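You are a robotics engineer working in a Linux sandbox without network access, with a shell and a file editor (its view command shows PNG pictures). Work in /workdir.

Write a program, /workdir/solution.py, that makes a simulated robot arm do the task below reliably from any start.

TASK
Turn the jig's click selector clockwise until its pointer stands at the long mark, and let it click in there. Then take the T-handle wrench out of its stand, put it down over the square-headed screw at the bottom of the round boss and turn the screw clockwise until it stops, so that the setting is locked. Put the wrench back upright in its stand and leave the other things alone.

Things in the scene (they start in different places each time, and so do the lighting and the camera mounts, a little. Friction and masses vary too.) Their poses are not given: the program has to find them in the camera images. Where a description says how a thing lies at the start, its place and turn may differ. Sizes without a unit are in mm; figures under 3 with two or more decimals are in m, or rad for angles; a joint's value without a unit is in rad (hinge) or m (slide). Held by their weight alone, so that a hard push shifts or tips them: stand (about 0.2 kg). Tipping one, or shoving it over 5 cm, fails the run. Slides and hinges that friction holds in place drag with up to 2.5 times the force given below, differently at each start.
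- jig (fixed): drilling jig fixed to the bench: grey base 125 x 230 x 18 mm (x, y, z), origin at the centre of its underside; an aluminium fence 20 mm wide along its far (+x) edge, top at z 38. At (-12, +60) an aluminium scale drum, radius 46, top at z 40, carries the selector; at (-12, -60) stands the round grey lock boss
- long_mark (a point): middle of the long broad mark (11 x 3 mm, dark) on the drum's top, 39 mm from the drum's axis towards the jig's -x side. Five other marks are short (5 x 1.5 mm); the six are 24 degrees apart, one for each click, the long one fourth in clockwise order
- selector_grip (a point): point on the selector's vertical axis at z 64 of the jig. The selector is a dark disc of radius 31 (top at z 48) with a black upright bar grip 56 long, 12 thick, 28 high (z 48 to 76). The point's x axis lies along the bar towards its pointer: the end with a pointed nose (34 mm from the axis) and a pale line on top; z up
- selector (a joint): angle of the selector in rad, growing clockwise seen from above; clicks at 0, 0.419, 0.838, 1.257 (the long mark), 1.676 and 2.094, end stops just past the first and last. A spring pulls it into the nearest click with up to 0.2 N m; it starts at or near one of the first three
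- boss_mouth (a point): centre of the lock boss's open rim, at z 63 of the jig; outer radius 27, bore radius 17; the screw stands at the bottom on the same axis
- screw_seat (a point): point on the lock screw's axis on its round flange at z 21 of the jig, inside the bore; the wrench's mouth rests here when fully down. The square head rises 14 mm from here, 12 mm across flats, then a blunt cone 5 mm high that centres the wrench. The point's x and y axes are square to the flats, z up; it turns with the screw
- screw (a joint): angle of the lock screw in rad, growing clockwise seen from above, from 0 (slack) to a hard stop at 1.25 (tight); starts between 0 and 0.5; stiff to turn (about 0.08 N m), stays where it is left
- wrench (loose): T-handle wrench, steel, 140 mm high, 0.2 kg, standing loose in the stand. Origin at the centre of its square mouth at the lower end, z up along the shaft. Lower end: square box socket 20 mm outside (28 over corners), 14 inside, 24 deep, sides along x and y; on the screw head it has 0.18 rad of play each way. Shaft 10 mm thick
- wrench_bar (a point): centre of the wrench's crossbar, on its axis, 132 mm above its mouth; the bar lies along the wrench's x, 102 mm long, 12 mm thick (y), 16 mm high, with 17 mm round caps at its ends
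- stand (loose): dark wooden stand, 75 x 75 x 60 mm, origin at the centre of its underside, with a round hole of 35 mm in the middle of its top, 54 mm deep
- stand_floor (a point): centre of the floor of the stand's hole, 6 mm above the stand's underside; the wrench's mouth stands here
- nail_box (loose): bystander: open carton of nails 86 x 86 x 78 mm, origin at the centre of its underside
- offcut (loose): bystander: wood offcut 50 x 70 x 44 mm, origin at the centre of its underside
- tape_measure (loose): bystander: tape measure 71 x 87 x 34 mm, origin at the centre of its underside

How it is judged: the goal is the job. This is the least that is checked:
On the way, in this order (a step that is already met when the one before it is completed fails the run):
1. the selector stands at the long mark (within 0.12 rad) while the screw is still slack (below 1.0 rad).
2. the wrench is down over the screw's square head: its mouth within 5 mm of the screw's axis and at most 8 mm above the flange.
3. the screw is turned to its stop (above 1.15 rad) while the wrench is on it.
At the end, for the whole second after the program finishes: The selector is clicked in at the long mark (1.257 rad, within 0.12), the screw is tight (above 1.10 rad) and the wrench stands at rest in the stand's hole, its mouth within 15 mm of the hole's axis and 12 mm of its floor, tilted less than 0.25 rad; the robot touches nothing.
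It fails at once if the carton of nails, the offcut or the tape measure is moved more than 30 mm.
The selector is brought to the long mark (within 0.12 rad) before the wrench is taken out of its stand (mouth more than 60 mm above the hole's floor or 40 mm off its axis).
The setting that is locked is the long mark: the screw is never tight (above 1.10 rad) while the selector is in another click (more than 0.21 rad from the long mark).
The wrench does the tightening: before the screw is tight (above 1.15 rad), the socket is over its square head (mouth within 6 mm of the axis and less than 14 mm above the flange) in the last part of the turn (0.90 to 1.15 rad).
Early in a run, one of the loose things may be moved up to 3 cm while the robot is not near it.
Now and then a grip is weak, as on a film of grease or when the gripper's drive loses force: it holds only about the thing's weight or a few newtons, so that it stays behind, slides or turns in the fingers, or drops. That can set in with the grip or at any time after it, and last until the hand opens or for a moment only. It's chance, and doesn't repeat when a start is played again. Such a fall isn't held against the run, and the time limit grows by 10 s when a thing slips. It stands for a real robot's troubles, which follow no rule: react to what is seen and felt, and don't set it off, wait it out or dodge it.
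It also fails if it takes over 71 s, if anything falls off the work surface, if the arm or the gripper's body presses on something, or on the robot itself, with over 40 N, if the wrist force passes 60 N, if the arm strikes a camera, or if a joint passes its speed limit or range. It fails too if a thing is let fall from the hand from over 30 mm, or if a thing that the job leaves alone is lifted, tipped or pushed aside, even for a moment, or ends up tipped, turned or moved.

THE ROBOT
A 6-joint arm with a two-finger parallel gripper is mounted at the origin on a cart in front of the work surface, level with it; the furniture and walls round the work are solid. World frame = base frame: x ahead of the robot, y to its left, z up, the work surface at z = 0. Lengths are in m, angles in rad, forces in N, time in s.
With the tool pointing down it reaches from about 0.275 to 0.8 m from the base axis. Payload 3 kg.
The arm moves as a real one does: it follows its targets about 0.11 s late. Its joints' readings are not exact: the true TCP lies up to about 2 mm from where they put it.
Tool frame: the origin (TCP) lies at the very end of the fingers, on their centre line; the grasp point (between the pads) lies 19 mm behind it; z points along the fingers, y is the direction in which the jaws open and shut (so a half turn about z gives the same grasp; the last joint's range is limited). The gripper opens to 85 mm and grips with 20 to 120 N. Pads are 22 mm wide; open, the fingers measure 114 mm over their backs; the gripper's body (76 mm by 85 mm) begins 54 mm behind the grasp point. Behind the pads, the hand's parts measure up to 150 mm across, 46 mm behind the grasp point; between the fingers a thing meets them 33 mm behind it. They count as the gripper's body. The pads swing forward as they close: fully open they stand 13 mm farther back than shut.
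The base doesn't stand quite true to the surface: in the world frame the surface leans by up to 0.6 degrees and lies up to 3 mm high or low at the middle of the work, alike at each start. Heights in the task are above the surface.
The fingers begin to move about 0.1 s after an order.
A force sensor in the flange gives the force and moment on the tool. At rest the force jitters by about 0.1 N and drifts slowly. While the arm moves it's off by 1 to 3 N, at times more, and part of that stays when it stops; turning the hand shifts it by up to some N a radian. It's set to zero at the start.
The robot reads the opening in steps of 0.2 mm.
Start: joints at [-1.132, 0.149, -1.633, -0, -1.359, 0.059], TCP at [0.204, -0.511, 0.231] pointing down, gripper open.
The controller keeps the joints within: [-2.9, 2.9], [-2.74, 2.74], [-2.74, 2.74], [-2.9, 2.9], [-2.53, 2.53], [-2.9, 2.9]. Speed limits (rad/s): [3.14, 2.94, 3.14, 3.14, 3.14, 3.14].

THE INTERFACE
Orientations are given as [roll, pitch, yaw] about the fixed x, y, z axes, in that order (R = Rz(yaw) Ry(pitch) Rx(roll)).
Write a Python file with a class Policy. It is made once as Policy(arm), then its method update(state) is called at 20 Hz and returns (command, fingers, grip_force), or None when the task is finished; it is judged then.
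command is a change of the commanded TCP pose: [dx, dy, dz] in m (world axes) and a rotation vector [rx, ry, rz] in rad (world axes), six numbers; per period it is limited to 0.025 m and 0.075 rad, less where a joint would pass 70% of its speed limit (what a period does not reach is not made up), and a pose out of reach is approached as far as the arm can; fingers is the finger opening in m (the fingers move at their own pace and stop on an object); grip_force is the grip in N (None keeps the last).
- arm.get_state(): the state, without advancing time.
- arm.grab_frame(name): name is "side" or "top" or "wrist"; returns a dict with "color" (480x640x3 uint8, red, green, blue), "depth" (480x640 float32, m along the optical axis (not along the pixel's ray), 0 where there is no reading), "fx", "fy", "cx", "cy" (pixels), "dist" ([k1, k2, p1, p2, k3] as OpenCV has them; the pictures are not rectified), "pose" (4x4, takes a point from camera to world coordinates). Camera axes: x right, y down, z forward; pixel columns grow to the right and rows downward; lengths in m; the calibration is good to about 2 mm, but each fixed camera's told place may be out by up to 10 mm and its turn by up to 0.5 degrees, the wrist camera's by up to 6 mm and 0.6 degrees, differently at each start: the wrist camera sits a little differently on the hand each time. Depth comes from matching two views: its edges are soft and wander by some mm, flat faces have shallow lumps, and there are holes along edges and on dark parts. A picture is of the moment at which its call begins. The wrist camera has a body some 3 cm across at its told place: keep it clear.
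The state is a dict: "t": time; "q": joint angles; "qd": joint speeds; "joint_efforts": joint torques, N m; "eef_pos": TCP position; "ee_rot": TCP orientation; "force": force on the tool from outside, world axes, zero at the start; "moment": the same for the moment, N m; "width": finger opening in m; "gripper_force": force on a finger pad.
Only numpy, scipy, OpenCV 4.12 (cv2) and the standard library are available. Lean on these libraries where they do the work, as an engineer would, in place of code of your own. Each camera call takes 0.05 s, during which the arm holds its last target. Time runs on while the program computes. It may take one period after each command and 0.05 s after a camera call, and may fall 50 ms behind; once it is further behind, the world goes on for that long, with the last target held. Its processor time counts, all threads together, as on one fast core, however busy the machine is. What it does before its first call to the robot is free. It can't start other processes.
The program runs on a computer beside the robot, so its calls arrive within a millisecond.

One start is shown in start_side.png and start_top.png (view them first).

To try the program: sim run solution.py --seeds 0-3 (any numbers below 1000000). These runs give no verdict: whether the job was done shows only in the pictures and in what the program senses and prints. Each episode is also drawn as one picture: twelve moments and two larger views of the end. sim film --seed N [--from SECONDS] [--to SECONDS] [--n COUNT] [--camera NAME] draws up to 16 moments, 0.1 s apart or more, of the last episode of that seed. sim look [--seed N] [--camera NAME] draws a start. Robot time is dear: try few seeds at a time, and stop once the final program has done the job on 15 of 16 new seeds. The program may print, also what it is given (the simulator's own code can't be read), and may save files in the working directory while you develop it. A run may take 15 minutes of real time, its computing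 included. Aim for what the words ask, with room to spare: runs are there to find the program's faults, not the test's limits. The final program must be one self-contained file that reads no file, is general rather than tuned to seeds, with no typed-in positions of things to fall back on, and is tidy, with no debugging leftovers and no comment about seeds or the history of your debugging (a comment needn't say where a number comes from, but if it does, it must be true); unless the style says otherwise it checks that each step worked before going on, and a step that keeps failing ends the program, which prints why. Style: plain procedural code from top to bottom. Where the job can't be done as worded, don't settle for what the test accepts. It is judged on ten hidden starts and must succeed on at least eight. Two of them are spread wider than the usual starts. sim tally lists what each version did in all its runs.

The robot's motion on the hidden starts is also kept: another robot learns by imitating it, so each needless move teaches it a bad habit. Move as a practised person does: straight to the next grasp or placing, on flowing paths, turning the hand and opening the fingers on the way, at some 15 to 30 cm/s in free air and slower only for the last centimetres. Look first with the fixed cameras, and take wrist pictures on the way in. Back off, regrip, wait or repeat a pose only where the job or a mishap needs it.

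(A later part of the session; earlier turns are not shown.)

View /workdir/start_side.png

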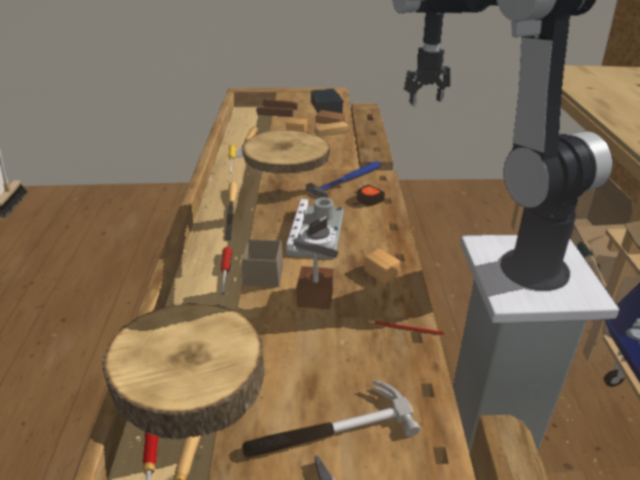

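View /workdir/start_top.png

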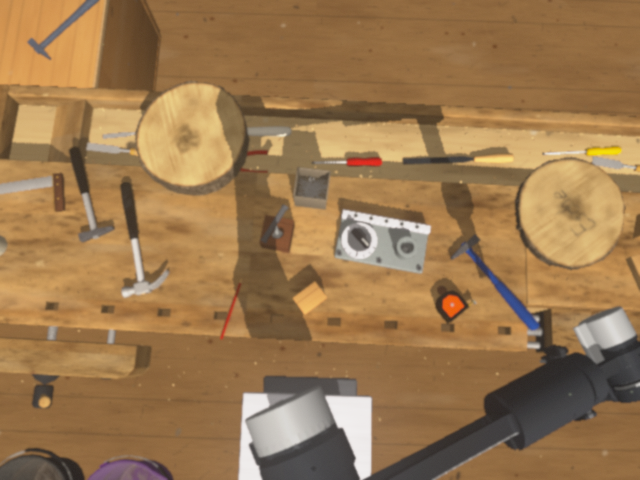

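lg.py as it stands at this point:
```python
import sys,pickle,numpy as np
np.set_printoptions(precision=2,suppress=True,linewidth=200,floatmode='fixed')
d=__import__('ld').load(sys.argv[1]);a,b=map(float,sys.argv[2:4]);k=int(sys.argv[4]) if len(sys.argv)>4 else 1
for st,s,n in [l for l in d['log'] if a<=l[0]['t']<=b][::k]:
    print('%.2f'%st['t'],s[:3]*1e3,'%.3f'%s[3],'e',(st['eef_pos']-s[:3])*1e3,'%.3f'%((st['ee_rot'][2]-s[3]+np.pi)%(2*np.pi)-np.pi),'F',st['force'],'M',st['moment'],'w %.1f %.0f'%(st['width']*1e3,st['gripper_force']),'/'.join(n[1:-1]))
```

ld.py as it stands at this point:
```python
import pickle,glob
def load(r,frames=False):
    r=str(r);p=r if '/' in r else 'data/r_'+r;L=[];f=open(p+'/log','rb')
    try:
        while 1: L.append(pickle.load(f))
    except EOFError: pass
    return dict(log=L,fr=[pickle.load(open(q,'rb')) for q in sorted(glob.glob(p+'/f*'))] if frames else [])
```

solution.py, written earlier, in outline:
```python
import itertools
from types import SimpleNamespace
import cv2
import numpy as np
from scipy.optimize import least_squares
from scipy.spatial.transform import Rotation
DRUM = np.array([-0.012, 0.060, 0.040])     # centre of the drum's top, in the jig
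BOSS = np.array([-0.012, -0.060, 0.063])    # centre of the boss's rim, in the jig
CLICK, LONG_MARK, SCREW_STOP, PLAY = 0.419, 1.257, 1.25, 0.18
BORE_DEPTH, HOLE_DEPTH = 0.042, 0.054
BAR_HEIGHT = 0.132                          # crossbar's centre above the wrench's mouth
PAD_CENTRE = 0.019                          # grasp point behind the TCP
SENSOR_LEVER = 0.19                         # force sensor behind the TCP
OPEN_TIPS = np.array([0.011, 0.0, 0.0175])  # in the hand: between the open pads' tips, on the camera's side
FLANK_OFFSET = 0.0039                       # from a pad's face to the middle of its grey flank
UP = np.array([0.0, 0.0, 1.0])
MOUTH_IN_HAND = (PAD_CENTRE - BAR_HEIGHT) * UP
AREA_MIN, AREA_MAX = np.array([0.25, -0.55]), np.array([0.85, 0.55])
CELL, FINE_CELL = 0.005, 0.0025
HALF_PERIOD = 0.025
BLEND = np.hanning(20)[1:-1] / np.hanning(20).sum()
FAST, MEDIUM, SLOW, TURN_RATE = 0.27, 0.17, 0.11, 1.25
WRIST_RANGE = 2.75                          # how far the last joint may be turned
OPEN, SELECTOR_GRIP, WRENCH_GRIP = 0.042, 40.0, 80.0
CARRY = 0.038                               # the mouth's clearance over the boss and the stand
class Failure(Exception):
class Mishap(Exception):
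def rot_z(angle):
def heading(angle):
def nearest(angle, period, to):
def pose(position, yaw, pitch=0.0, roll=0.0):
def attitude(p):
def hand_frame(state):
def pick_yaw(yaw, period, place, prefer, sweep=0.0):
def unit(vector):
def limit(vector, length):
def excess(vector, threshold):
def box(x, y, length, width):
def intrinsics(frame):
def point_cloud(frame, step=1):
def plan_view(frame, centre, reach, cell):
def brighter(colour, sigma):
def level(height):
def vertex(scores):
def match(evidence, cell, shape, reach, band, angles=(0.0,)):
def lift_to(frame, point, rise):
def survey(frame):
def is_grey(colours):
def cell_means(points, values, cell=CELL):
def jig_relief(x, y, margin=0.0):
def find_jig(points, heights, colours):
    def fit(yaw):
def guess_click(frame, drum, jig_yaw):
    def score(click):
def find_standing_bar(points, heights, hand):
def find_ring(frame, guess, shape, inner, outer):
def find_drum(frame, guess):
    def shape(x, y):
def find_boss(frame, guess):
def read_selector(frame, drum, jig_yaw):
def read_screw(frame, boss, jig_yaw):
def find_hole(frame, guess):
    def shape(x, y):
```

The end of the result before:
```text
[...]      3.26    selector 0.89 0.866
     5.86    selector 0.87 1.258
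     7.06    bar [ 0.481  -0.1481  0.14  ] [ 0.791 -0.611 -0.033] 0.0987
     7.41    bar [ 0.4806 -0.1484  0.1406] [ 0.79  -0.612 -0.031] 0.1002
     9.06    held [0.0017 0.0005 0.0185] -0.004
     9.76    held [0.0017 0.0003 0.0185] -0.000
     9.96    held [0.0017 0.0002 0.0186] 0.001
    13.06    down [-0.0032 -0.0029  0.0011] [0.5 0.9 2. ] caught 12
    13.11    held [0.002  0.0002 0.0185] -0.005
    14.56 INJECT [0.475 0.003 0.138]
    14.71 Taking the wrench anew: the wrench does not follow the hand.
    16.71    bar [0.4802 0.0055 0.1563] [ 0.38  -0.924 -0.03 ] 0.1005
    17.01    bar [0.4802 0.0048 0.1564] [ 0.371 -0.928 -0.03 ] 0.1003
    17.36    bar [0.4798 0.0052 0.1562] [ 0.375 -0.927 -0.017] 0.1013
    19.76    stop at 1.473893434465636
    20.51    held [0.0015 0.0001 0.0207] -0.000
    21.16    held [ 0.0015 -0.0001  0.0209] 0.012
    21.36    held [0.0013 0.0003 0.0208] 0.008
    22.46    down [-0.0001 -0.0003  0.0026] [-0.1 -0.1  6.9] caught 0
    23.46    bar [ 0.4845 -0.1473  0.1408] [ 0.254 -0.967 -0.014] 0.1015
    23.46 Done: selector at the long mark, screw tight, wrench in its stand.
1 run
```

```bash
cd /workdir; python3 lg.py 5632 18.8 19.5; echo; python3 lg.py 7012 10.8 13.1 2; echo; python3 lg.py 4871 19.5 24 4; python3 - <<'E'
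from ld import *;import numpy as np
for f in load(7012,1)['fr']: print(round(f['st']['t'],2),np.round(np.r_[f['cal']]*1e3,1),len(f['bot']['sightings']),f['bot'].get('boss'))
E
sim film --seed 11 --from 12 --to 24 --n 12 --camera wrist
```

```text
18.84 [573.77 220.70 187.53] -0.692 e [ 0.06 -1.35 21.35] -0.003 F [ 0.73 -0.58 -1.43] M [ 0.07 -0.01  0.01] w 10.4 79 put_back/stand_wrench/lower_into/glide
18.89 [573.78 220.70 182.11] -0.692 e [ 2.09 -0.30 22.18] -0.002 F [ 1.76 -0.35 -0.05] M [ 0.06 -0.03 -0.01] w 10.4 79 put_back/stand_wrench/lower_into/glide
18.94 [573.78 220.70 176.62] -0.692 e [ 2.53 -0.11 21.87] -0.002 F [ 1.85 -0.86 -1.88] M [ 0.02 -0.04  0.01] w 10.4 79 put_back/stand_wrench/lower_into/glide
18.99 [573.78 220.70 171.12] -0.692 e [ 1.97 -0.35 20.87] -0.002 F [ 1.15 -1.30 -2.33] M [0.01 0.02 0.01] w 10.4 79 put_back/stand_wrench/lower_into/glide
19.04 [573.78 220.70 165.62] -0.692 e [ 1.31 -0.65 19.79] -0.001 F [ 0.71 -1.20 -1.94] M [0.01 0.03 0.00] w 10.4 79 put_back/stand_wrench/lower_into/glide
19.09 [573.78 220.70 160.12] -0.692 e [ 0.96 -0.81 19.02] -0.001 F [ 0.74 -1.00  0.65] M [-0.01  0.02  0.01] w 16.4 0 put_back/stand_wrench/lower_into/glide
19.14 [573.78 220.70 154.62] -0.692 e [ 0.89 -0.84 18.65] -0.001 F [ 1.08 -0.05  0.86] M [ 0.01  0.02 -0.02] w 19.9 0 put_back/stand_wrench/lower_into/glide
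19.19 [573.78 220.70 149.12] -0.692 e [ 0.87 -0.84 18.42] -0.001 F [ 0.49 -0.28  0.69] M [0.01 0.02 0.00] w 20.1 0 put_back/stand_wrench/lower_into/glide
19.24 [573.78 220.70 143.66] -0.692 e [ 0.82 -0.87 18.15] -0.001 F [ 0.47 -0.77  0.78] M [0.00 0.01 0.00] w 20.1 0 put_back/stand_wrench/lower_into/glide
19.29 [573.78 220.70 138.47] -0.692 e [ 0.64 -0.62 17.61] -0.001 F [ 1.98 -0.19  1.88] M [ 0.02  0.02 -0.03] w 20.1 0 put_back/stand_wrench/lower_into/arrive
19.34 [573.78 220.70 133.90] -0.692 e [ 0.44 -0.33 16.48] -0.000 F [0.52 0.17 0.32] M [-0.00  0.00 -0.02] w 20.1 0 put_back/stand_wrench/lower_into/arrive
19.39 [573.78 220.70 130.28] -0.692 e [ 0.30 -0.12 14.56] 0.000 F [0.49 0.33 0.29] M [ 0.01  0.02 -0.01] w 14.1 0 put_back/stand_wrench/lower_into/arrive
19.44 [573.78 220.70 127.80] -0.692 e [ 2.00  0.32 14.70] 0.001 F [ 0.61  0.39 94.11] M [0.10 0.13 0.04] w 9.1 83 put_back/stand_wrench/lower_into/arrive

10.81 [477.67   5.46 151.84] -0.328 e [-0.07 -0.26  2.83] -0.000 F [-2.32  0.71 -1.90] M [-0.01 -0.06  0.03] w 10.6 78 seat_wrench/feel_down
10.91 [477.64   5.48 150.42] -0.328 e [ 0.29 -0.22  3.10] -0.000 F [-3.33  0.62 -0.79] M [0.07 0.09 0.03] w 10.6 78 seat_wrench/feel_down
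11.01 [477.26   5.64 149.84] -0.328 e [ 0.41 -0.35  2.24] 0.000 F [-4.23  0.45  4.59] M [0.17 0.42 0.01] w 10.6 79 seat_wrench/feel_down
11.11 [476.58   5.75 151.12] -0.328 e [ 1.42 -0.35  0.62] 0.000 F [-4.56  0.31 11.46] M [ 0.08  0.62 -0.00] w 10.6 80 seat_wrench/feel_down
11.21 [475.90   5.80 153.08] -0.328 e [ 1.99 -0.26 -1.44] 0.001 F [-4.11 -0.12 14.14] M [ 0.03  0.55 -0.00] w 10.6 80 seat_wrench/feel_down
11.31 [475.27   5.80 155.08] -0.328 e [ 2.61 -0.13 -3.46] 0.001 F [-4.13 -0.68 14.00] M [-0.02  0.52 -0.02] w 10.6 80 seat_wrench/feel_down
11.41 [474.61   5.73 156.13] -0.289 e [ 3.25  0.01 -4.36] -0.038 F [-3.88 -0.91  5.63] M [-0.09  0.56 -0.03] w 10.6 79 seat_wrench/feel_down
11.51 [474.48   5.74 155.18] -0.250 e [ 2.08 -0.07 -2.91] -0.057 F [-1.49 -0.48 -0.57] M [-0.01 -0.05  0.01] w 10.6 78 seat_wrench/feel_down
11.61 [474.48   5.74 153.78] -0.250 e [ 1.24 -0.14 -1.53] -0.017 F [-1.67  0.45 -0.82] M [ 0.01 -0.07  0.02] w 10.6 78 seat_wrench/feel_down
11.71 [474.48   5.74 152.38] -0.250 e [ 0.57 -0.20 -0.58] -0.004 F [-1.68 -0.03 -1.16] M [-0.02 -0.08  0.01] w 10.6 78 seat_wrench/feel_down
11.81 [474.48   5.74 151.07] -0.250 e [ 0.04 -0.24  0.62] -0.001 F [-1.26 -0.62 -0.86] M [-0.03 -0.07  0.01] w 10.6 78 seat_wrench/feel_down
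11.91 [474.52   5.72 150.10] -0.250 e [-0.53 -0.27  1.33] -0.000 F [-1.17 -0.62  1.38] M [-0.07 -0.19  0.01] w 10.6 78 seat_wrench/feel_down
12.01 [474.69   5.65 149.78] -0.178 e [-1.00 -0.24  1.34] -0.069 F [-1.52 -0.93  4.22] M [-0.13 -0.25 -0.00] w 10.6 79 seat_wrench/feel_down
12.11 [474.92   5.32 148.31] -0.178 e [-0.88  0.11  2.33] -0.031 F [-2.24 -2.03 -0.93] M [-0.39 -0.32  0.01] w 10.6 78 seat_wrench/feel_down
12.21 [475.13   4.78 147.03] -0.178 e [-0.82  0.66  3.21] -0.007 F [-1.73 -2.56 -0.19] M [-0.52 -0.18 -0.01] w 10.6 78 seat_wrench/feel_down
12.31 [475.02   4.10 145.72] -0.178 e [-0.21  1.38  4.13] 0.000 F [-2.62 -2.44 -0.73] M [-0.63  0.12 -0.00] w 10.6 78 seat_wrench/feel_down
12.41 [474.66   3.33 144.51] -0.178 e [0.42 2.16 4.76] 0.003 F [-2.85 -1.93 -0.34] M [-0.68  0.32  0.01] w 10.6 78 seat_wrench/feel_down
12.51 [474.20   2.52 142.85] -0.178 e [0.82 2.97 5.14] 0.004 F [-3.69 -3.06 -0.40] M [-0.70  0.33 -0.02] w 10.6 78 seat_wrench/feel_down
12.61 [473.92   1.82 140.82] -0.178 e [0.81 3.45 4.90] 0.006 F [-2.98 -2.00 -0.45] M [-0.52  0.14 -0.02] w 10.6 78 seat_wrench/feel_down
12.71 [473.87   1.71 139.18] -0.178 e [0.63 2.33 4.01] 0.005 F [-1.60 -0.56 -1.46] M [ 0.08  0.01 -0.02] w 10.6 78 seat_wrench/feel_down
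12.81 [473.89   2.21 138.31] -0.178 e [0.48 0.79 2.69] 0.003 F [-1.56  2.31 -1.51] M [ 0.58 -0.08  0.01] w 10.6 78 seat_wrench/feel_down
12.91 [474.04   3.14 137.97] -0.178 e [ 0.28 -0.50  1.59] 0.002 F [-1.30  2.67 -0.18] M [ 0.82 -0.20  0.01] w 10.6 78 seat_wrench/feel_down
13.01 [474.24   4.11 137.68] -0.178 e [ 0.10 -1.46  1.21] 0.002 F [-1.58  2.74  0.04] M [ 0.82 -0.20  0.01] w 10.6 78 seat_wrench/feel_down

19.52 [ 501.81 -188.47  145.03] -1.672 e [ 1.27  0.32 13.94] 0.010 F [-0.92 -3.10 -4.98] M [-1.08  0.12 -0.01] w 6.5 78 recover/pick_up_fallen/stand_wrench/lower_into/arrive
19.73 [ 501.81 -188.47  142.71] -1.672 e [0.84 0.20 2.64] 0.002 F [-1.01 -3.02 -5.26] M [-1.10  0.12 -0.00] w 6.5 78 recover/pick_up_fallen/stand_wrench/lower_into/arrive
19.98 [ 501.81 -188.47  142.12] -1.672 e [ 0.56 -0.12  1.61] 0.003 F [-0.66 -2.97 -5.23] M [-1.06  0.12 -0.00] w 6.5 78 recover/pick_up_fallen/stand_wrench/lower_into/arrive
20.18 [ 501.81 -188.47  140.79] -1.672 e [ 0.55 -0.29  2.27] 0.004 F [-0.33 -2.84 -5.28] M [-1.04  0.12  0.00] w 6.5 78 recover/pick_up_fallen/stand_wrench/lower_into/arrive
20.38 [ 501.81 -188.47  137.61] -1.672 e [ 0.37 -0.22  3.10] 0.002 F [-0.59 -2.27 -5.02] M [-1.03  0.11  0.01] w 6.5 78 recover/pick_up_fallen/stand_wrench/lower_into/feel_down
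20.57 [ 501.95 -187.48  137.44] -1.672 e [ 0.04 -1.03  0.89] 0.003 F [ 0.15 -4.61 10.89] M [ 1.39 -0.25 -0.20] w 6.5 79 recover/pick_up_fallen/stand_wrench/lower_into/feel_down
20.77 [ 502.24 -185.50  141.03] -1.672 e [-0.26 -3.00 -2.77] 0.003 F [-0.19 -4.28  9.68] M [ 1.20 -0.21 -0.18] w 6.5 79 recover/pick_up_fallen/stand_wrench/lower_into/feel_down
20.98 [ 502.64 -183.56  142.46] -1.672 e [-0.90 -4.72 -3.70] -0.002 F [-1.03 -2.71 -1.31] M [-0.50 -0.03 -0.12] w 6.5 79 recover/pick_up_fallen/stand_wrench/lower_into/feel_down
21.18 [ 502.66 -183.48  139.61] -1.672 e [-1.80 -3.62 -0.29] -0.011 F [-0.95 -1.40 -4.61] M [-1.04  0.11  0.01] w 6.5 78 recover/pick_up_fallen/stand_wrench/lower_into/feel_down
21.38 [ 502.66 -182.84  137.20] -1.672 e [-1.46 -3.59  1.77] -0.010 F [-1.22 -2.95 -1.94] M [-0.59  0.11  0.05] w 6.5 79 recover/pick_up_fallen/stand_wrench/lower_into/feel_down
21.57 [ 502.72 -180.95  137.65] -1.672 e [-0.25 -2.53  1.22] -0.001 F [-1.34 -5.30  7.52] M [ 0.84 -0.03 -0.01] w 6.5 79 recover/pick_up_fallen/stand_wrench/lower_into/feel_down
21.77 [ 502.87 -178.95  138.82] -1.672 e [-0.19 -2.34  0.13] 0.000 F [-1.44 -2.90 -0.45] M [-0.30  0.08  0.00] w 6.5 79 recover/pick_up_fallen/stand_wrench/lower_into/feel_down
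21.98 [ 503.08 -176.97  138.04] -1.672 e [-0.34 -1.96  0.91] 0.000 F [-1.71 -3.21  0.49] M [-0.25  0.10  0.04] w 6.5 79 recover/pick_up_fallen/stand_wrench/lower_into/feel_down
22.18 [ 503.22 -174.97  138.40] -1.672 e [-0.03 -1.81  0.54] 0.001 F [-0.94 -4.31  2.56] M [ 0.05  0.03 -0.01] w 6.5 79 recover/pick_up_fallen/stand_wrench/lower_into/feel_down
22.38 [ 503.39 -172.98  138.30] -1.672 e [-0.04 -1.78  0.65] 0.001 F [-0.95 -4.01  1.67] M [-0.04  0.03 -0.02] w 6.5 79 recover/pick_up_fallen/stand_wrench/lower_into/feel_down
22.57 [ 503.57 -170.99  138.38] -1.672 e [-0.04 -1.75  0.57] 0.001 F [-0.44 -4.36  2.25] M [ 0.03  0.03 -0.01] w 6.5 79 recover/pick_up_fallen/stand_wrench/lower_into/feel_down
22.77 [ 503.74 -169.00  138.48] -1.672 e [-0.04 -1.74  0.47] 0.001 F [-0.52 -3.72  1.90] M [-0.01  0.03 -0.01] w 6.5 79 recover/pick_up_fallen/stand_wrench/lower_into/feel_down
22.98 [ 503.92 -167.00  138.46] -1.672 e [-0.05 -1.73  0.50] 0.001 F [-0.49 -4.51  1.92] M [-0.06  0.03 -0.01] w 6.5 79 recover/pick_up_fallen/stand_wrench/lower_into/feel_down
23.18 [ 504.10 -165.01  138.35] -1.672 e [-0.04 -1.74  0.62] 0.001 F [-0.61 -4.46  1.63] M [-0.05  0.02 -0.03] w 6.5 79 recover/pick_up_fallen/stand_wrench/lower_into/feel_down
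23.38 [ 504.29 -163.02  138.34] -1.672 e [-0.03 -1.76  0.63] 0.002 F [-1.09 -3.41  1.53] M [ 0.01  0.02 -0.04] w 6.5 79 recover/pick_up_fallen/stand_wrench/lower_into/feel_down
23.57 [ 504.46 -161.03  138.43] -1.672 e [-0.02 -1.76  0.54] 0.000 F [-0.96 -3.75  2.08] M [ 0.01  0.05 -0.01] w 6.5 79 recover/pick_up_fallen/stand_wrench/lower_into/feel_down
23.77 [ 504.57 -159.03  138.31] -1.672 e [-0.03 -1.74  0.58] 0.000 F [-1.55 -3.82  0.21] M [-0.16  0.09 -0.00] w 6.5 79 recover/pick_up_fallen/stand_wrench/lower_into/feel_down
23.98 [ 504.73 -157.04  138.10] -1.672 e [-0.01 -1.72  0.73] 0.000 F [-0.59 -3.92  1.68] M [-0.02  0.03 -0.03] w 6.5 79 recover/pick_up_fallen/stand_wrench/lower_into/feel_down
0.0 [0. 0. 0. 0. 0. 0.] 0 None
0.0 [0. 0. 0. 0. 0. 0.] 0 None
2.41 [-1.7 -4.3 -5.  -1.7 -0.4  0.9] 0 [0.4765086  0.00879135 0.063     ]
2.66 [-1.7 -4.3 -5.  -1.7 -0.4  0.9] 1 [0.47839881 0.00405442 0.06480881]
2.91 [-1.7 -4.3 -5.  -1.7 -0.4  0.9] 1 [0.47839881 0.00405442 0.06480881]
3.26 [-2.1 -5.1 -5.   1.8 -1.3 -4. ] 3 [0.47986069 0.00523092 0.06477043]
5.86 [-2.4 -5.4 -4.9  4.3 -3.1 -5.1] 5 [0.48049297 0.00592526 0.06471773]
7.06 [-1.9 -5.3 -5.5  4.   7.8 -5.4] 7 [0.4776729  0.00546353 0.06468305]
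7.41 [-1.9 -5.3 -5.5  4.   7.8 -5.4] 7 [0.4776729  0.00546353 0.06468305]
9.06 [-1.9 -5.3 -5.5  4.   7.8 -5.4] 7 [0.4776729  0.00546353 0.06468305]
9.76 [-1.9 -5.3 -5.5  4.   7.8 -5.4] 7 [0.4776729  0.00546353 0.06468305]
9.96 [-1.9 -5.3 -5.5  4.   7.8 -5.4] 7 [0.4776729  0.00546353 0.06468305]
13.11 [-1.9 -5.3 -5.5  4.   7.8 -5.4] 7 [0.4776729  0.00546353 0.06468305]
16.71 [-1.9 -5.3 -5.5  4.   7.8 -5.4] 7 [0.4776729  0.00546353 0.06468305]
17.01 [-1.9 -5.3 -5.5  4.   7.8 -5.4] 7 [0.4776729  0.00546353 0.06468305]
17.36 [-1.9 -5.3 -5.5  4.   7.8 -5.4] 7 [0.4776729  0.00546353 0.06468305]
20.51 [-1.9 -5.3 -5.5  4.   7.8 -5.4] 7 [0.4776729  0.00546353 0.06468305]
21.16 [-1.9 -5.3 -5.5  4.   7.8 -5.4] 7 [0.4776729  0.00546353 0.06468305]
21.36 [-1.9 -5.3 -5.5  4.   7.8 -5.4] 7 [0.4776729  0.00546353 0.06468305]
23.46 [-1.9 -5.3 -5.5  4.   7.8 -5.4] 7 [0.4776729  0.00546353 0.06468305]
picture: /workdir/pics/part_3_11.png
```

View /workdir/pics/part_3_11.png

```bash
cd /workdir; cat > z8.py <<'E'
import sys,glob
from solution import *
from ld import *
import solution; solution.print=lambda *a:None
np.set_printoptions(precision=1,suppress=True,linewidth=200,floatmode='fixed')
for p in sorted(glob.glob('data/r_*')):
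    d=load(p,1);b=SimpleNamespace(**d['fr'][-1]['bot']);calibrate(b)
    print(p,b.mount_shift*1e3,b.mount_turn*1e3)
    # residuals with the fingertips-only mount
    c=SimpleNamespace(**vars(b));c.sightings=[];calibrate(c);m=c.told_mount.copy();m[:3,:3]=Rotation.from_rotvec(c.mount_turn).as_matrix()@m[:3,:3];m[:3,3]+=c.mount_shift
    T=np.array([l[0]['t'] for l in d['log']]);P=np.array([l[0]['eef_pos'] for l in d['log']])
    for col in (6,9):
      for k,h,s in b.sightings:
        if k!=col: continue
        i=np.argmin(np.linalg.norm(P-h[:3,3],axis=1));v=(P[i+1]-P[i-1])/(T[i+1]-T[i-1])
        print('   ',k,'t %.1f'%T[i],((h@m@np.r_[s,1])[:3]-(b.drum if k==6 else b.boss))*1e3,'v',v*100,'z %.3f'%h[2,3],'yaw %.2f'%np.arctan2(h[1,0],h[0,0]))
E
python3 z8.py
```

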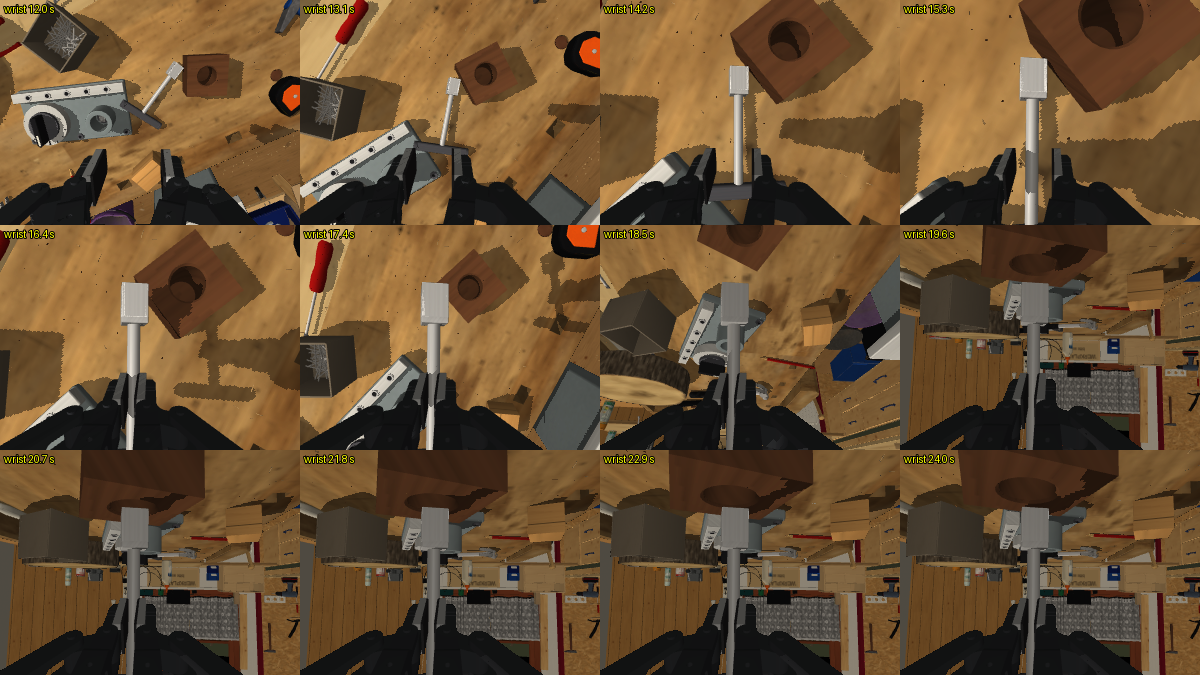

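```text
data/r_1507 [ 1.7 -3.0 -2.3] [-2.6 -1.4 -1.4]
    6 t 2.4 [-0.3  0.2  0.1] v [ 0.2 18.8 -8.7] z 0.173 yaw 0.76
    6 t 2.7 [-0.3 -0.2  0.1] v [ 2.3 16.1 -9.3] z 0.147 yaw 0.77
    6 t 5.3 [-0.2  0.1 -0.1] v [ 1.0 -0.2 27.7] z 0.116 yaw 0.36
    9 t 1.9 [-0.6  0.2  0.2] v [16.9 14.7 -2.3] z 0.203 yaw 0.53
    9 t 2.1 [-0.3  0.2  0.0] v [ 6.2 15.1 -6.6] z 0.196 yaw 0.73
    9 t 2.4 [-0.2  0.1 -0.2] v [ 0.2 18.8 -8.7] z 0.173 yaw 0.76
    9 t 2.7 [ 0.0  0.1 -0.1] v [ 2.3 16.1 -9.3] z 0.147 yaw 0.77
    9 t 5.3 [ 0.1  0.2 -0.2] v [ 1.0 -0.2 27.7] z 0.116 yaw 0.36
    9 t 31.9 [-0.0  0.3 -0.3] v [ -0.5 -27.1   0.1] z 0.221 yaw 0.22
data/r_3011 [ 2.3  2.6 -2.6] [-2.4  2.4  1.4]
    6 t 2.3 [0.4 0.6 0.8] v [ 0.7 18.9 -9.5] z 0.172 yaw 0.72
    6 t 2.6 [0.0 0.5 0.2] v [ 0.7 17.6 -9.9] z 0.147 yaw 0.72
    6 t 5.0 [-0.1  0.2 -0.4] v [ 1.0 -0.2 27.7] z 0.118 yaw 0.68
    6 t 5.5 [0.2 1.0 0.0] v [  0.0  -0.0 -18.8] z 0.169 yaw 0.69
    6 t 8.2 [ 0.1  0.5 -0.3] v [ 1.0 -0.2 27.7] z 0.118 yaw 0.29
    9 t 2.1 [-0.0 -0.0  0.7] v [ 8.8 15.9 -5.2] z 0.195 yaw 0.68
    9 t 2.3 [-0.1  0.2  0.1] v [ 0.7 18.9 -9.5] z 0.172 yaw 0.72
    9 t 2.6 [-0.2  0.5 -0.4] v [ 0.7 17.6 -9.9] z 0.147 yaw 0.72
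    9 t 5.0 [-0.3  0.4 -1.2] v [ 1.0 -0.2 27.7] z 0.118 yaw 0.68
    9 t 5.5 [-0.2  1.1 -0.8] v [  0.0  -0.0 -18.8] z 0.169 yaw 0.69
    9 t 8.2 [-0.0  0.5 -0.9] v [ 1.0 -0.2 27.7] z 0.118 yaw 0.29
    9 t 12.1 [0.8 0.6 0.1] v [  2.4 -26.9   0.2] z 0.224 yaw 0.04
data/r_3636 [ 3.0 -2.4  1.8] [-4.4 -0.1 -2.1]
    6 t 2.9 [-0.1  0.9  0.3] v [11.6 14.5 -8.9] z 0.175 yaw 0.12
    6 t 3.2 [-0.1  0.5  0.1] v [ 11.0  13.4 -10.3] z 0.149 yaw 0.12
    6 t 5.9 [0.3 0.2 0.1] v [ 1.0  0.3 27.8] z 0.116 yaw -0.27
    9 t 2.4 [0.1 0.9 0.3] v [11.4 23.2 -1.6] z 0.201 yaw -0.00
    9 t 2.7 [ 0.3  0.9 -0.0] v [10.9 15.7 -6.3] z 0.194 yaw 0.10
    9 t 2.9 [ 0.1  0.4 -0.1] v [11.6 14.5 -8.9] z 0.175 yaw 0.12
    9 t 3.2 [ 0.0  0.2 -0.4] v [ 11.0  13.4 -10.3] z 0.149 yaw 0.12
    9 t 5.9 [ 0.6  0.0 -0.4] v [ 1.0  0.3 27.8] z 0.116 yaw -0.27
data/r_3864 [ 2.3  3.4 -3.1] [-7.3 -2.7 -3.3]
    6 t 3.6 [-1.1  0.4  0.1] v [ 8.6 15.2 -9.6] z 0.142 yaw 0.85
    6 t 7.3 [0.3 1.0 0.0] v [ 0.9  0.4 27.8] z 0.116 yaw -0.38
    9 t 3.0 [-1.2  0.7  0.0] v [ 9.4 17.7 -5.6] z 0.195 yaw 0.83
    9 t 3.2 [-1.1  0.6 -0.1] v [ 9.5 16.5 -7.7] z 0.178 yaw 0.85
    9 t 7.3 [ 0.6  0.5 -1.1] v [ 0.9  0.4 27.8] z 0.116 yaw -0.38
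    9 t 11.2 [-1.4  1.2  0.6] v [ 2.7 26.5  0.4] z 0.222 yaw 0.61
    9 t 31.5 [0.5 1.4 0.6] v [ 2.5 27.0  0.2] z 0.222 yaw -0.57
data/r_3952 [-0.5  2.7 -5.6] [-1.9  0.2 -2.7]
    6 t 2.8 [0.0 0.8 0.2] v [ 8.1 16.6 -8.8] z 0.175 yaw 0.34
    6 t 3.1 [-0.1  0.3  0.1] v [  6.9  15.9 -10.0] z 0.144 yaw 0.34
    6 t 5.8 [0.2 0.1 0.0] v [ 1.0  0.2 27.7] z 0.116 yaw -0.10
    9 t 2.2 [-0.1  0.7  0.3] v [12.6 22.3 -1.7] z 0.202 yaw 0.19
    9 t 2.5 [0.2 0.6 0.0] v [ 8.4 16.5 -6.4] z 0.194 yaw 0.32
    9 t 2.8 [ 0.1  0.5 -0.1] v [ 8.1 16.6 -8.8] z 0.175 yaw 0.34
    9 t 3.1 [ 0.1  0.0 -0.3] v [  6.9  15.9 -10.0] z 0.144 yaw 0.34
    9 t 5.8 [ 0.6  0.1 -0.3] v [ 1.0  0.2 27.7] z 0.116 yaw -0.10
data/r_4289 [-2.5  0.8 -4.7] [-3.0 -1.1  1.1]
    6 t 2.6 [-0.6  0.0  0.1] v [  8.2  15.4 -10.3] z 0.146 yaw 0.58
    6 t 5.8 [-0.1  0.5 -0.0] v [ 1.0 -0.2 27.7] z 0.116 yaw -0.25
    9 t 1.7 [-0.7 -0.2  0.4] v [18.2 15.4 -2.3] z 0.203 yaw 0.35
    9 t 2.0 [-0.4  0.4 -0.0] v [11.8 14.2 -4.7] z 0.195 yaw 0.55
    9 t 2.2 [-0.6  0.2 -0.1] v [ 9.1 16.7 -8.4] z 0.181 yaw 0.57
    9 t 5.8 [-0.4  0.3 -0.5] v [ 1.0 -0.2 27.7] z 0.116 yaw -0.25
    9 t 11.3 [ 0.1  0.8 -0.4] v [ -3.2 -27.3   0.1] z 0.222 yaw -0.64
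data/r_4871 [ 4.2  0.7 -0.4] [12.7  5.7 -1.6]
    6 t 3.3 [ 2.7 -1.2 -0.0] v [ 10.2  14.1 -10.0] z 0.144 yaw 0.46
    6 t 6.5 [ 0.2 -1.4 -0.1] v [ 0.7  0.2 27.8] z 0.120 yaw -0.38
    9 t 2.4 [ 1.3 -2.3  0.3] v [11.5 23.0 -1.6] z 0.201 yaw 0.31
    9 t 2.7 [ 3.1 -0.1  0.4] v [10.5 15.9 -5.8] z 0.195 yaw 0.44
    9 t 2.9 [ 2.7 -0.6  0.6] v [11.2 15.2 -8.2] z 0.177 yaw 0.46
    9 t 3.3 [2.9 0.1 0.5] v [ 10.2  14.1 -10.0] z 0.144 yaw 0.46
    9 t 6.5 [-0.3 -2.5  0.8] v [ 0.7  0.2 27.8] z 0.120 yaw -0.38
data/r_5632 [-0.2  3.1 -3.7] [4.8 2.9 1.1]
    6 t 2.7 [ 0.9 -0.0  0.1] v [  7.3  15.9 -10.0] z 0.147 yaw 0.65
    6 t 5.8 [ 0.4 -0.4 -0.2] v [ 1.0 -0.2 27.7] z 0.118 yaw -0.19
    9 t 1.8 [ 1.1 -0.6  0.5] v [13.9 14.6 -0.2] z 0.205 yaw 0.41
    9 t 2.0 [ 0.9 -0.2  0.3] v [ 8.9 15.7 -6.5] z 0.199 yaw 0.62
    9 t 2.3 [ 1.0  0.2 -0.0] v [ 7.8 17.2 -8.3] z 0.180 yaw 0.65
    9 t 5.8 [ 0.2  0.0 -0.1] v [ 1.0 -0.2 27.7] z 0.118 yaw -0.19
    9 t 11.4 [-0.1 -1.3  0.3] v [ -6.2 -25.5   0.4] z 0.224 yaw -0.74
data/r_7012 [-1.9 -5.3 -5.5] [ 4.0  7.8 -5.4]
    6 t 2.9 [ 2.0 -0.6 -0.4] v [12.8 13.5 -8.8] z 0.175 yaw 0.04
    6 t 3.3 [ 2.4 -0.8 -0.2] v [ 12.1  11.9 -10.2] z 0.144 yaw 0.03
    6 t 5.9 [ 0.9 -1.1  0.2] v [ 1.0  0.3 27.7] z 0.116 yaw -0.36
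    9 t 2.4 [ 0.7 -1.4  0.1] v [10.5 23.8 -1.5] z 0.201 yaw -0.08
    9 t 2.9 [ 3.6  0.4 -0.1] v [12.8 13.5 -8.8] z 0.175 yaw 0.04
    9 t 3.3 [4.1 0.5 0.3] v [ 12.1  11.9 -10.2] z 0.144 yaw 0.03
    9 t 5.9 [ 0.4 -3.1  0.6] v [ 1.0  0.3 27.7] z 0.116 yaw -0.36
```

```bash
cd /workdir; cat > z9.py <<'E'
import sys
from solution import *
from ld import *
rows=[]
for r in (7012,4871):
    d=load(r,1);row=[]
    for f in d['fr'][2:7]+d['fr'][10:11]:
        b=SimpleNamespace(**d['fr'][3]['bot']);f=dict(f);m=b.told_mount.copy();f['hand']=f['pose']@np.linalg.inv(m);m[:3,:3]=Rotation.from_rotvec(b.mount_turn).as_matrix()@m[:3,:3];m[:3,3]+=b.mount_shift;f['pose']=f['hand']@m
        print(f['st']['t']);p=find_boss(f,b.boss);col,h=plan_view(f,b.boss,.033,.00022);im=np.uint8(np.clip(col[...,::-1]*1.5,0,255)).copy()
        if p is not None:
            q=(lift_to(f,p,b.boss[2]-p[2])-b.boss)/.00022+150
            for R in (17,27): cv2.circle(im,(int(q[0]),int(q[1])),int(R/.22),(0,255,0))
        row.append(im)
    rows.append(np.hstack(row))
cv2.imwrite('v.png',np.vstack(rows))
E
python3 z9.py
```

View /workdir/v.png

```text
2.4083
   ring 0.027 score 0.51 cover 0.95 [0.4784 0.004  0.0648]
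2.6583
   ring 0.027 score 0.51 cover 0.74 [0.4805 0.0061 0.0644]
2.9083
   ring 0.027 score 0.55 cover 0.81 [0.4813 0.0058 0.0646]
3.2583
   ring 0.027 score 0.54 cover 0.93 [0.4818 0.006  0.0649]
5.8583
   ring 0.027 score 0.63 cover 0.97 [0.4779 0.0024 0.0652]
9.7583
2.4417
   ring 0.027 score 0.50 cover 0.82 [0.5179 0.0252 0.0663]
2.6917
   ring 0.027 score 0.53 cover 0.85 [0.5197 0.0275 0.0664]
2.9417
   ring 0.027 score 0.56 cover 0.99 [0.5192 0.0267 0.0666]
3.3417
   ring 0.027 score 0.51 cover 0.87 [0.5194 0.0276 0.0666]
6.4917
   ring 0.027 score 0.58 cover 0.92 [0.5164 0.0251 0.0669]
12.0417
   ring 0.027 score 0.73 cover 0.87 [0.5166 0.024  0.0659]
```

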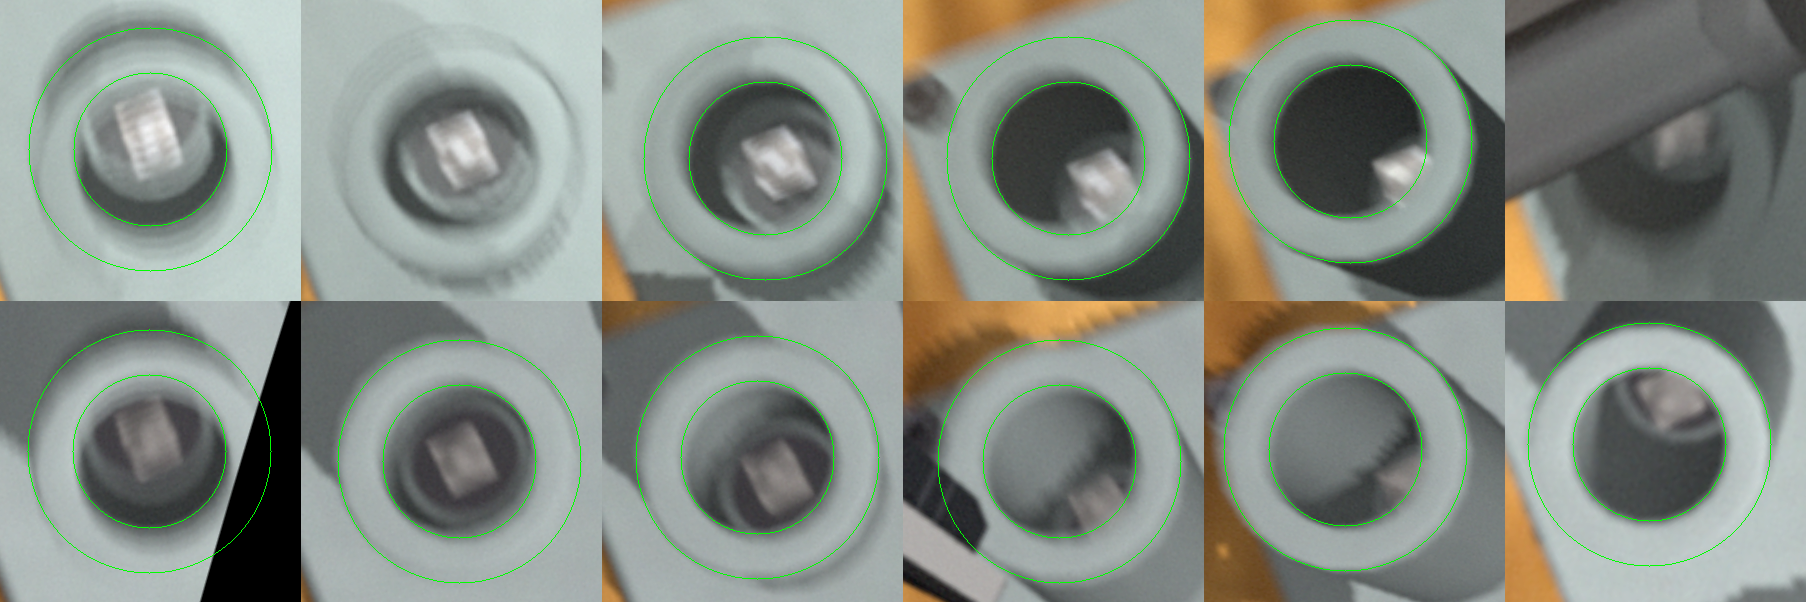

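```bash
cd /workdir; cat > z10.py <<'E'
import sys,glob
from solution import *
from ld import *
import solution; solution.print=lambda *a:None
np.set_printoptions(precision=1,suppress=True,linewidth=220,floatmode='fixed')
def refine(f,p,kind,method):
    cell=.0005;inner,outer=(.031,.046) if kind==6 else (.017,.027)
    col,h=plan_view(f,p,outer+.016,cell);hid=p-lift_to(f,p,.008)
    if kind==6: shape=lambda x,y:np.maximum(np.hypot(x,y)-.046,.031-np.minimum(np.hypot(x,y),np.hypot(x-hid[0],y-hid[1])))
    else: shape=lambda x,y:.017-np.hypot(x,y)
    if method=='cur': return p
    if method[0]=='d':
        tol=float(method[1:])/1e3
        E=np.where(h<.02,np.clip(2+h/tol,-1,1),0)
        shape=(lambda x,y:np.hypot(x,y)-.046) if kind==6 else (lambda x,y:abs(np.hypot(x,y)-.022)-.005)
        return p+match(E,cell,shape,outer,.003)[1]
    L=col.mean(2);E=(L-cv2.GaussianBlur(L,(0,0),10))/cv2.GaussianBlur(L,(0,0),10)
    return p+match(E,cell,shape,outer,float(method[1:])/1e3)[1]
M=['cur','l2','l3.5','d1.5','d2.5']
for p in sorted(glob.glob('data/r_*')):
    d=load(p,1);b=SimpleNamespace(**d['fr'][-1]['bot']);c=SimpleNamespace(**vars(b));c.sightings=[];calibrate(c);m=c.told_mount.copy();m[:3,:3]=Rotation.from_rotvec(c.mount_turn).as_matrix()@m[:3,:3];m[:3,3]+=c.mount_shift
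    obs=[]
    for f in d['fr'][2:]:
        f['hand']=f['pose']@np.linalg.inv(b.told_mount);f['pose']=f['hand']@m
        for k,h,s in b.sightings:
            if np.allclose(h,f['hand']): obs.append((k,f,(f['pose']@np.r_[s,1])[:3]))
    print(p)
    for me in M:
        c=SimpleNamespace(**vars(b));c.sightings=[(k,f['hand'],np.linalg.solve(f['pose'],np.r_[refine(f,q,k,me),1])[:3]) for k,f,q in obs];calibrate(c)
        mm=c.told_mount.copy();mm[:3,:3]=Rotation.from_rotvec(c.mount_turn).as_matrix()@mm[:3,:3];mm[:3,3]+=c.mount_shift
        r=np.array([((h@mm@np.r_[s,1])[:3]-(c.drum if k==6 else c.boss))[:2] for k,h,s in c.sightings])
        print('  %5s rms %.2f'%(me,np.sqrt((r**2).sum(1).mean())*1e3),c.mount_shift*1e3,c.mount_turn*1e3,(c.drum-b.drum)[:2]*1e3,(c.boss-b.boss)[:2]*1e3,'%.1f'%(np.linalg.norm((c.drum-c.boss)[:2])*1e3))
E
python3 z10.py
```

```text
data/r_1507
    cur rms 0.15 [ 1.7 -3.0 -2.3] [-2.6 -1.4 -1.4] [ 0.0 -0.0] [ 0.0 -0.0] 120.1
/workdir/z10.py:17: RuntimeWarning: invalid value encountered in divide
  L=col.mean(2);E=(L-cv2.GaussianBlur(L,(0,0),10))/cv2.GaussianBlur(L,(0,0),10)
Traceback (most recent call last):
  File "/workdir/z10.py", line 29, in <module>
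    c=SimpleNamespace(**vars(b));c.sightings=[(k,f['hand'],np.linalg.solve(f['pose'],np.r_[refine(f,q,k,me),1])[:3]) for k,f,q in obs];calibrate(c)
                                                                                           ~~~~~~^^^^^^^^^^
  File "/workdir/z10.py", line 18, in refine
    return p+match(E,cell,shape,outer,float(method[1:])/1e3)[1]
             ~~~~~^^^^^^^^^^^^^^^^^^^^^^^^^^^^^^^^^^^^^^^^^^
  File "/workdir/solution.py", line 158, in match
    peak = np.array([u + vertex(response[v + 1, u:u + 3]), v + vertex(response[v:v + 3, u + 1])])
                         ~~~~~~^^^^^^^^^^^^^^^^^^^^^^^^^^
  File "/workdir/solution.py", line 144, in vertex
    return np.clip((scores[2] - scores[0]) / max(2 * (2 * scores[1] - scores[0] - scores[2]), 1e-9), -1, 1)
                    ~~~~~~^^^
IndexError: index 2 is out of bounds for axis 0 with size 0
```

```bash
cd /workdir; sed -i 's|L=col.mean(2);|L=col.mean(2)+8;|' z10.py; python3 z10.py
```

```text
data/r_1507
    cur rms 0.15 [ 1.7 -3.0 -2.3] [-2.6 -1.4 -1.4] [ 0.0 -0.0] [ 0.0 -0.0] 120.1
     l2 rms 0.17 [ 1.8 -2.9 -2.3] [-2.9 -1.1 -1.5] [-0.0 -0.0] [ 0.0 -0.0] 120.2
   l3.5 rms 0.40 [ 1.8 -3.0 -2.3] [-3.1 -1.2 -3.1] [-0.0 -0.1] [-0.1  0.0] 120.0
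   d1.5 rms 0.53 [ 1.5 -3.6 -2.3] [ 1.8 -2.5 -1.7] [0.3 0.3] [0.2 1.2] 119.2
   d2.5 rms 0.71 [ 1.3 -3.6 -2.3] [ 1.7 -3.2 -2.3] [0.5 0.4] [0.2 1.4] 119.1
data/r_3011
    cur rms 0.33 [ 2.3  2.6 -2.6] [-2.4  2.4  1.4] [-0.0 -0.0] [-0.0 -0.0] 119.3
     l2 rms 0.36 [ 2.2  2.6 -2.6] [-2.7  2.2  1.0] [ 0.1 -0.0] [-0.1 -0.0] 119.3
   l3.5 rms 0.42 [ 2.2  2.6 -2.6] [-3.0  2.6  0.2] [-0.0 -0.1] [-0.2  0.0] 119.1
   d1.5 rms 0.75 [ 1.9  2.3 -2.4] [-1.8  0.2 -0.8] [ 0.4 -0.1] [0.5 1.3] 118.1
   d2.5 rms 0.88 [ 1.7  2.1 -2.4] [-1.2 -0.4 -1.7] [0.7 0.1] [0.5 1.6] 117.9
data/r_3636
    cur rms 0.20 [ 3.0 -2.4  1.8] [-4.4 -0.1 -2.1] [ 0.0 -0.0] [ 0.0 -0.0] 120.1
     l2 rms 0.22 [ 2.9 -2.5  1.8] [-4.6 -0.4 -2.5] [0.0 0.0] [-0.1 -0.0] 120.2
   l3.5 rms 0.28 [ 2.9 -2.5  1.8] [-4.1 -0.2 -2.3] [-0.2  0.1] [0.0 0.1] 120.0
   d1.5 rms 0.66 [ 2.3 -3.0  2.0] [-0.5 -4.6 -3.1] [0.6 0.0] [1.0 0.9] 119.1
   d2.5 rms 0.77 [ 2.2 -3.1  2.0] [ 0.2 -5.3 -2.9] [1.0 0.0] [1.3 1.1] 119.0
data/r_3864
    cur rms 0.17 [ 2.3  3.4 -3.1] [-7.3 -2.7 -3.3] [ 0.0 -0.0] [ 0.0 -0.0] 119.4
     l2 rms 0.20 [ 2.3  3.4 -3.1] [-7.1 -2.7 -3.2] [0.1 0.0] [-0.0  0.1] 119.4
   l3.5 rms 0.41 [ 2.4  3.3 -3.1] [-5.9 -1.9 -2.3] [0.0 0.1] [-0.1  0.1] 119.5
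   d1.5 rms 0.77 [ 2.1  2.7 -3.3] [-4.3 -0.5 -6.4] [-0.0 -0.1] [-0.0  0.1] 119.3
   d2.5 rms 0.92 [ 2.1  2.7 -3.3] [-4.7 -0.5 -6.2] [ 0.2 -0.2] [0.2 0.0] 119.2
data/r_3952
    cur rms 0.19 [-0.5  2.7 -5.6] [-1.9  0.2 -2.7] [ 0.0 -0.0] [ 0.0 -0.0] 120.2
     l2 rms 0.24 [-0.5  2.7 -5.6] [-2.1  0.4 -2.9] [0.0 0.0] [-0.1 -0.0] 120.2
   l3.5 rms 0.37 [-0.5  2.7 -5.7] [-1.5  0.8 -2.8] [-0.1  0.2] [-0.2  0.1] 120.2
   d1.5 rms 0.58 [-1.1  2.2 -5.4] [ 1.4 -4.6 -3.5] [ 0.7 -0.1] [0.9 0.9] 119.2
   d2.5 rms 0.69 [-1.2  2.1 -5.4] [ 2.0 -5.5 -3.8] [1.0 0.0] [1.1 1.1] 119.0
data/r_4289
    cur rms 0.25 [-2.5  0.8 -4.7] [-3.0 -1.1  1.1] [ 0.0 -0.0] [ 0.0 -0.0] 119.5
     l2 rms 0.14 [-2.5  0.8 -4.6] [-2.9 -1.3  1.3] [-0.0  0.1] [-0.0 -0.1] 119.6
   l3.5 rms 0.33 [-2.5  0.7 -4.6] [-2.8 -1.9  0.2] [-0.0  0.1] [ 0.1 -0.1] 119.6
   d1.5 rms 0.81 [-2.8  0.5 -4.6] [-1.5 -1.9  0.6] [ 0.2 -0.1] [0.3 0.3] 119.0
   d2.5 rms 0.88 [-2.9  0.5 -4.6] [-1.5 -2.4  0.1] [ 0.4 -0.1] [0.5 0.4] 119.0
data/r_4871
    cur rms 1.07 [ 4.2  0.7 -0.4] [12.7  5.7 -1.6] [-0.0  0.0] [-0.0 -0.0] 119.5
     l2 rms 0.97 [ 4.3  0.8 -0.4] [12.0  6.0 -2.7] [ 0.0 -0.0] [0.1 0.1] 119.3
   l3.5 rms 1.11 [ 4.2  0.4 -0.4] [12.9  5.4 -5.8] [0.2 0.1] [0.0 0.4] 119.2
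   d1.5 rms 1.04 [3.1 1.6 0.5] [ 5.1 -6.5  0.9] [ 1.5 -2.1] [ 2.1 -1.2] 118.4
   d2.5 rms 1.17 [3.0 1.5 0.6] [ 5.1 -7.8  0.6] [ 2.0 -2.1] [ 2.4 -1.0] 118.3
data/r_5632
    cur rms 0.23 [-0.2  3.1 -3.7] [4.8 2.9 1.1] [-0.0  0.0] [-0.0  0.0] 119.5
     l2 rms 0.23 [-0.2  3.1 -3.7] [4.7 3.0 1.0] [0.1 0.0] [-0.0 -0.0] 119.5
   l3.5 rms 0.33 [-0.1  3.1 -3.8] [4.2 3.5 0.7] [0.0 0.0] [-0.0  0.0] 119.5
   d1.5 rms 0.81 [-0.5  2.7 -3.7] [ 5.2  2.1 -2.3] [ 0.0 -0.2] [0.5 0.1] 119.1
   d2.5 rms 0.91 [-0.5  2.7 -3.7] [ 5.6  2.1 -1.9] [ 0.3 -0.1] [0.6 0.2] 119.1
data/r_7012
    cur rms 1.46 [-1.9 -5.3 -5.5] [ 4.0  7.8 -5.4] [-0.0  0.0] [-0.0  0.0] 119.3
     l2 rms 1.32 [-1.7 -5.0 -5.6] [ 1.7  9.6 -5.4] [-0.1 -0.0] [-0.4 -0.4] 119.7
   l3.5 rms 1.33 [-1.5 -4.9 -5.6] [ 0.9 11.0 -5.4] [-0.2  0.1] [-0.6 -0.4] 119.9
   d1.5 rms 0.58 [-2.3 -4.8 -4.7] [ 0.6 -6.4 -1.2] [ 2.0 -2.0] [ 2.3 -1.9] 119.0
   d2.5 rms 0.72 [-2.5 -4.9 -4.6] [ 1.1 -7.6 -1.3] [ 2.3 -2.1] [ 2.5 -1.8] 119.0
```

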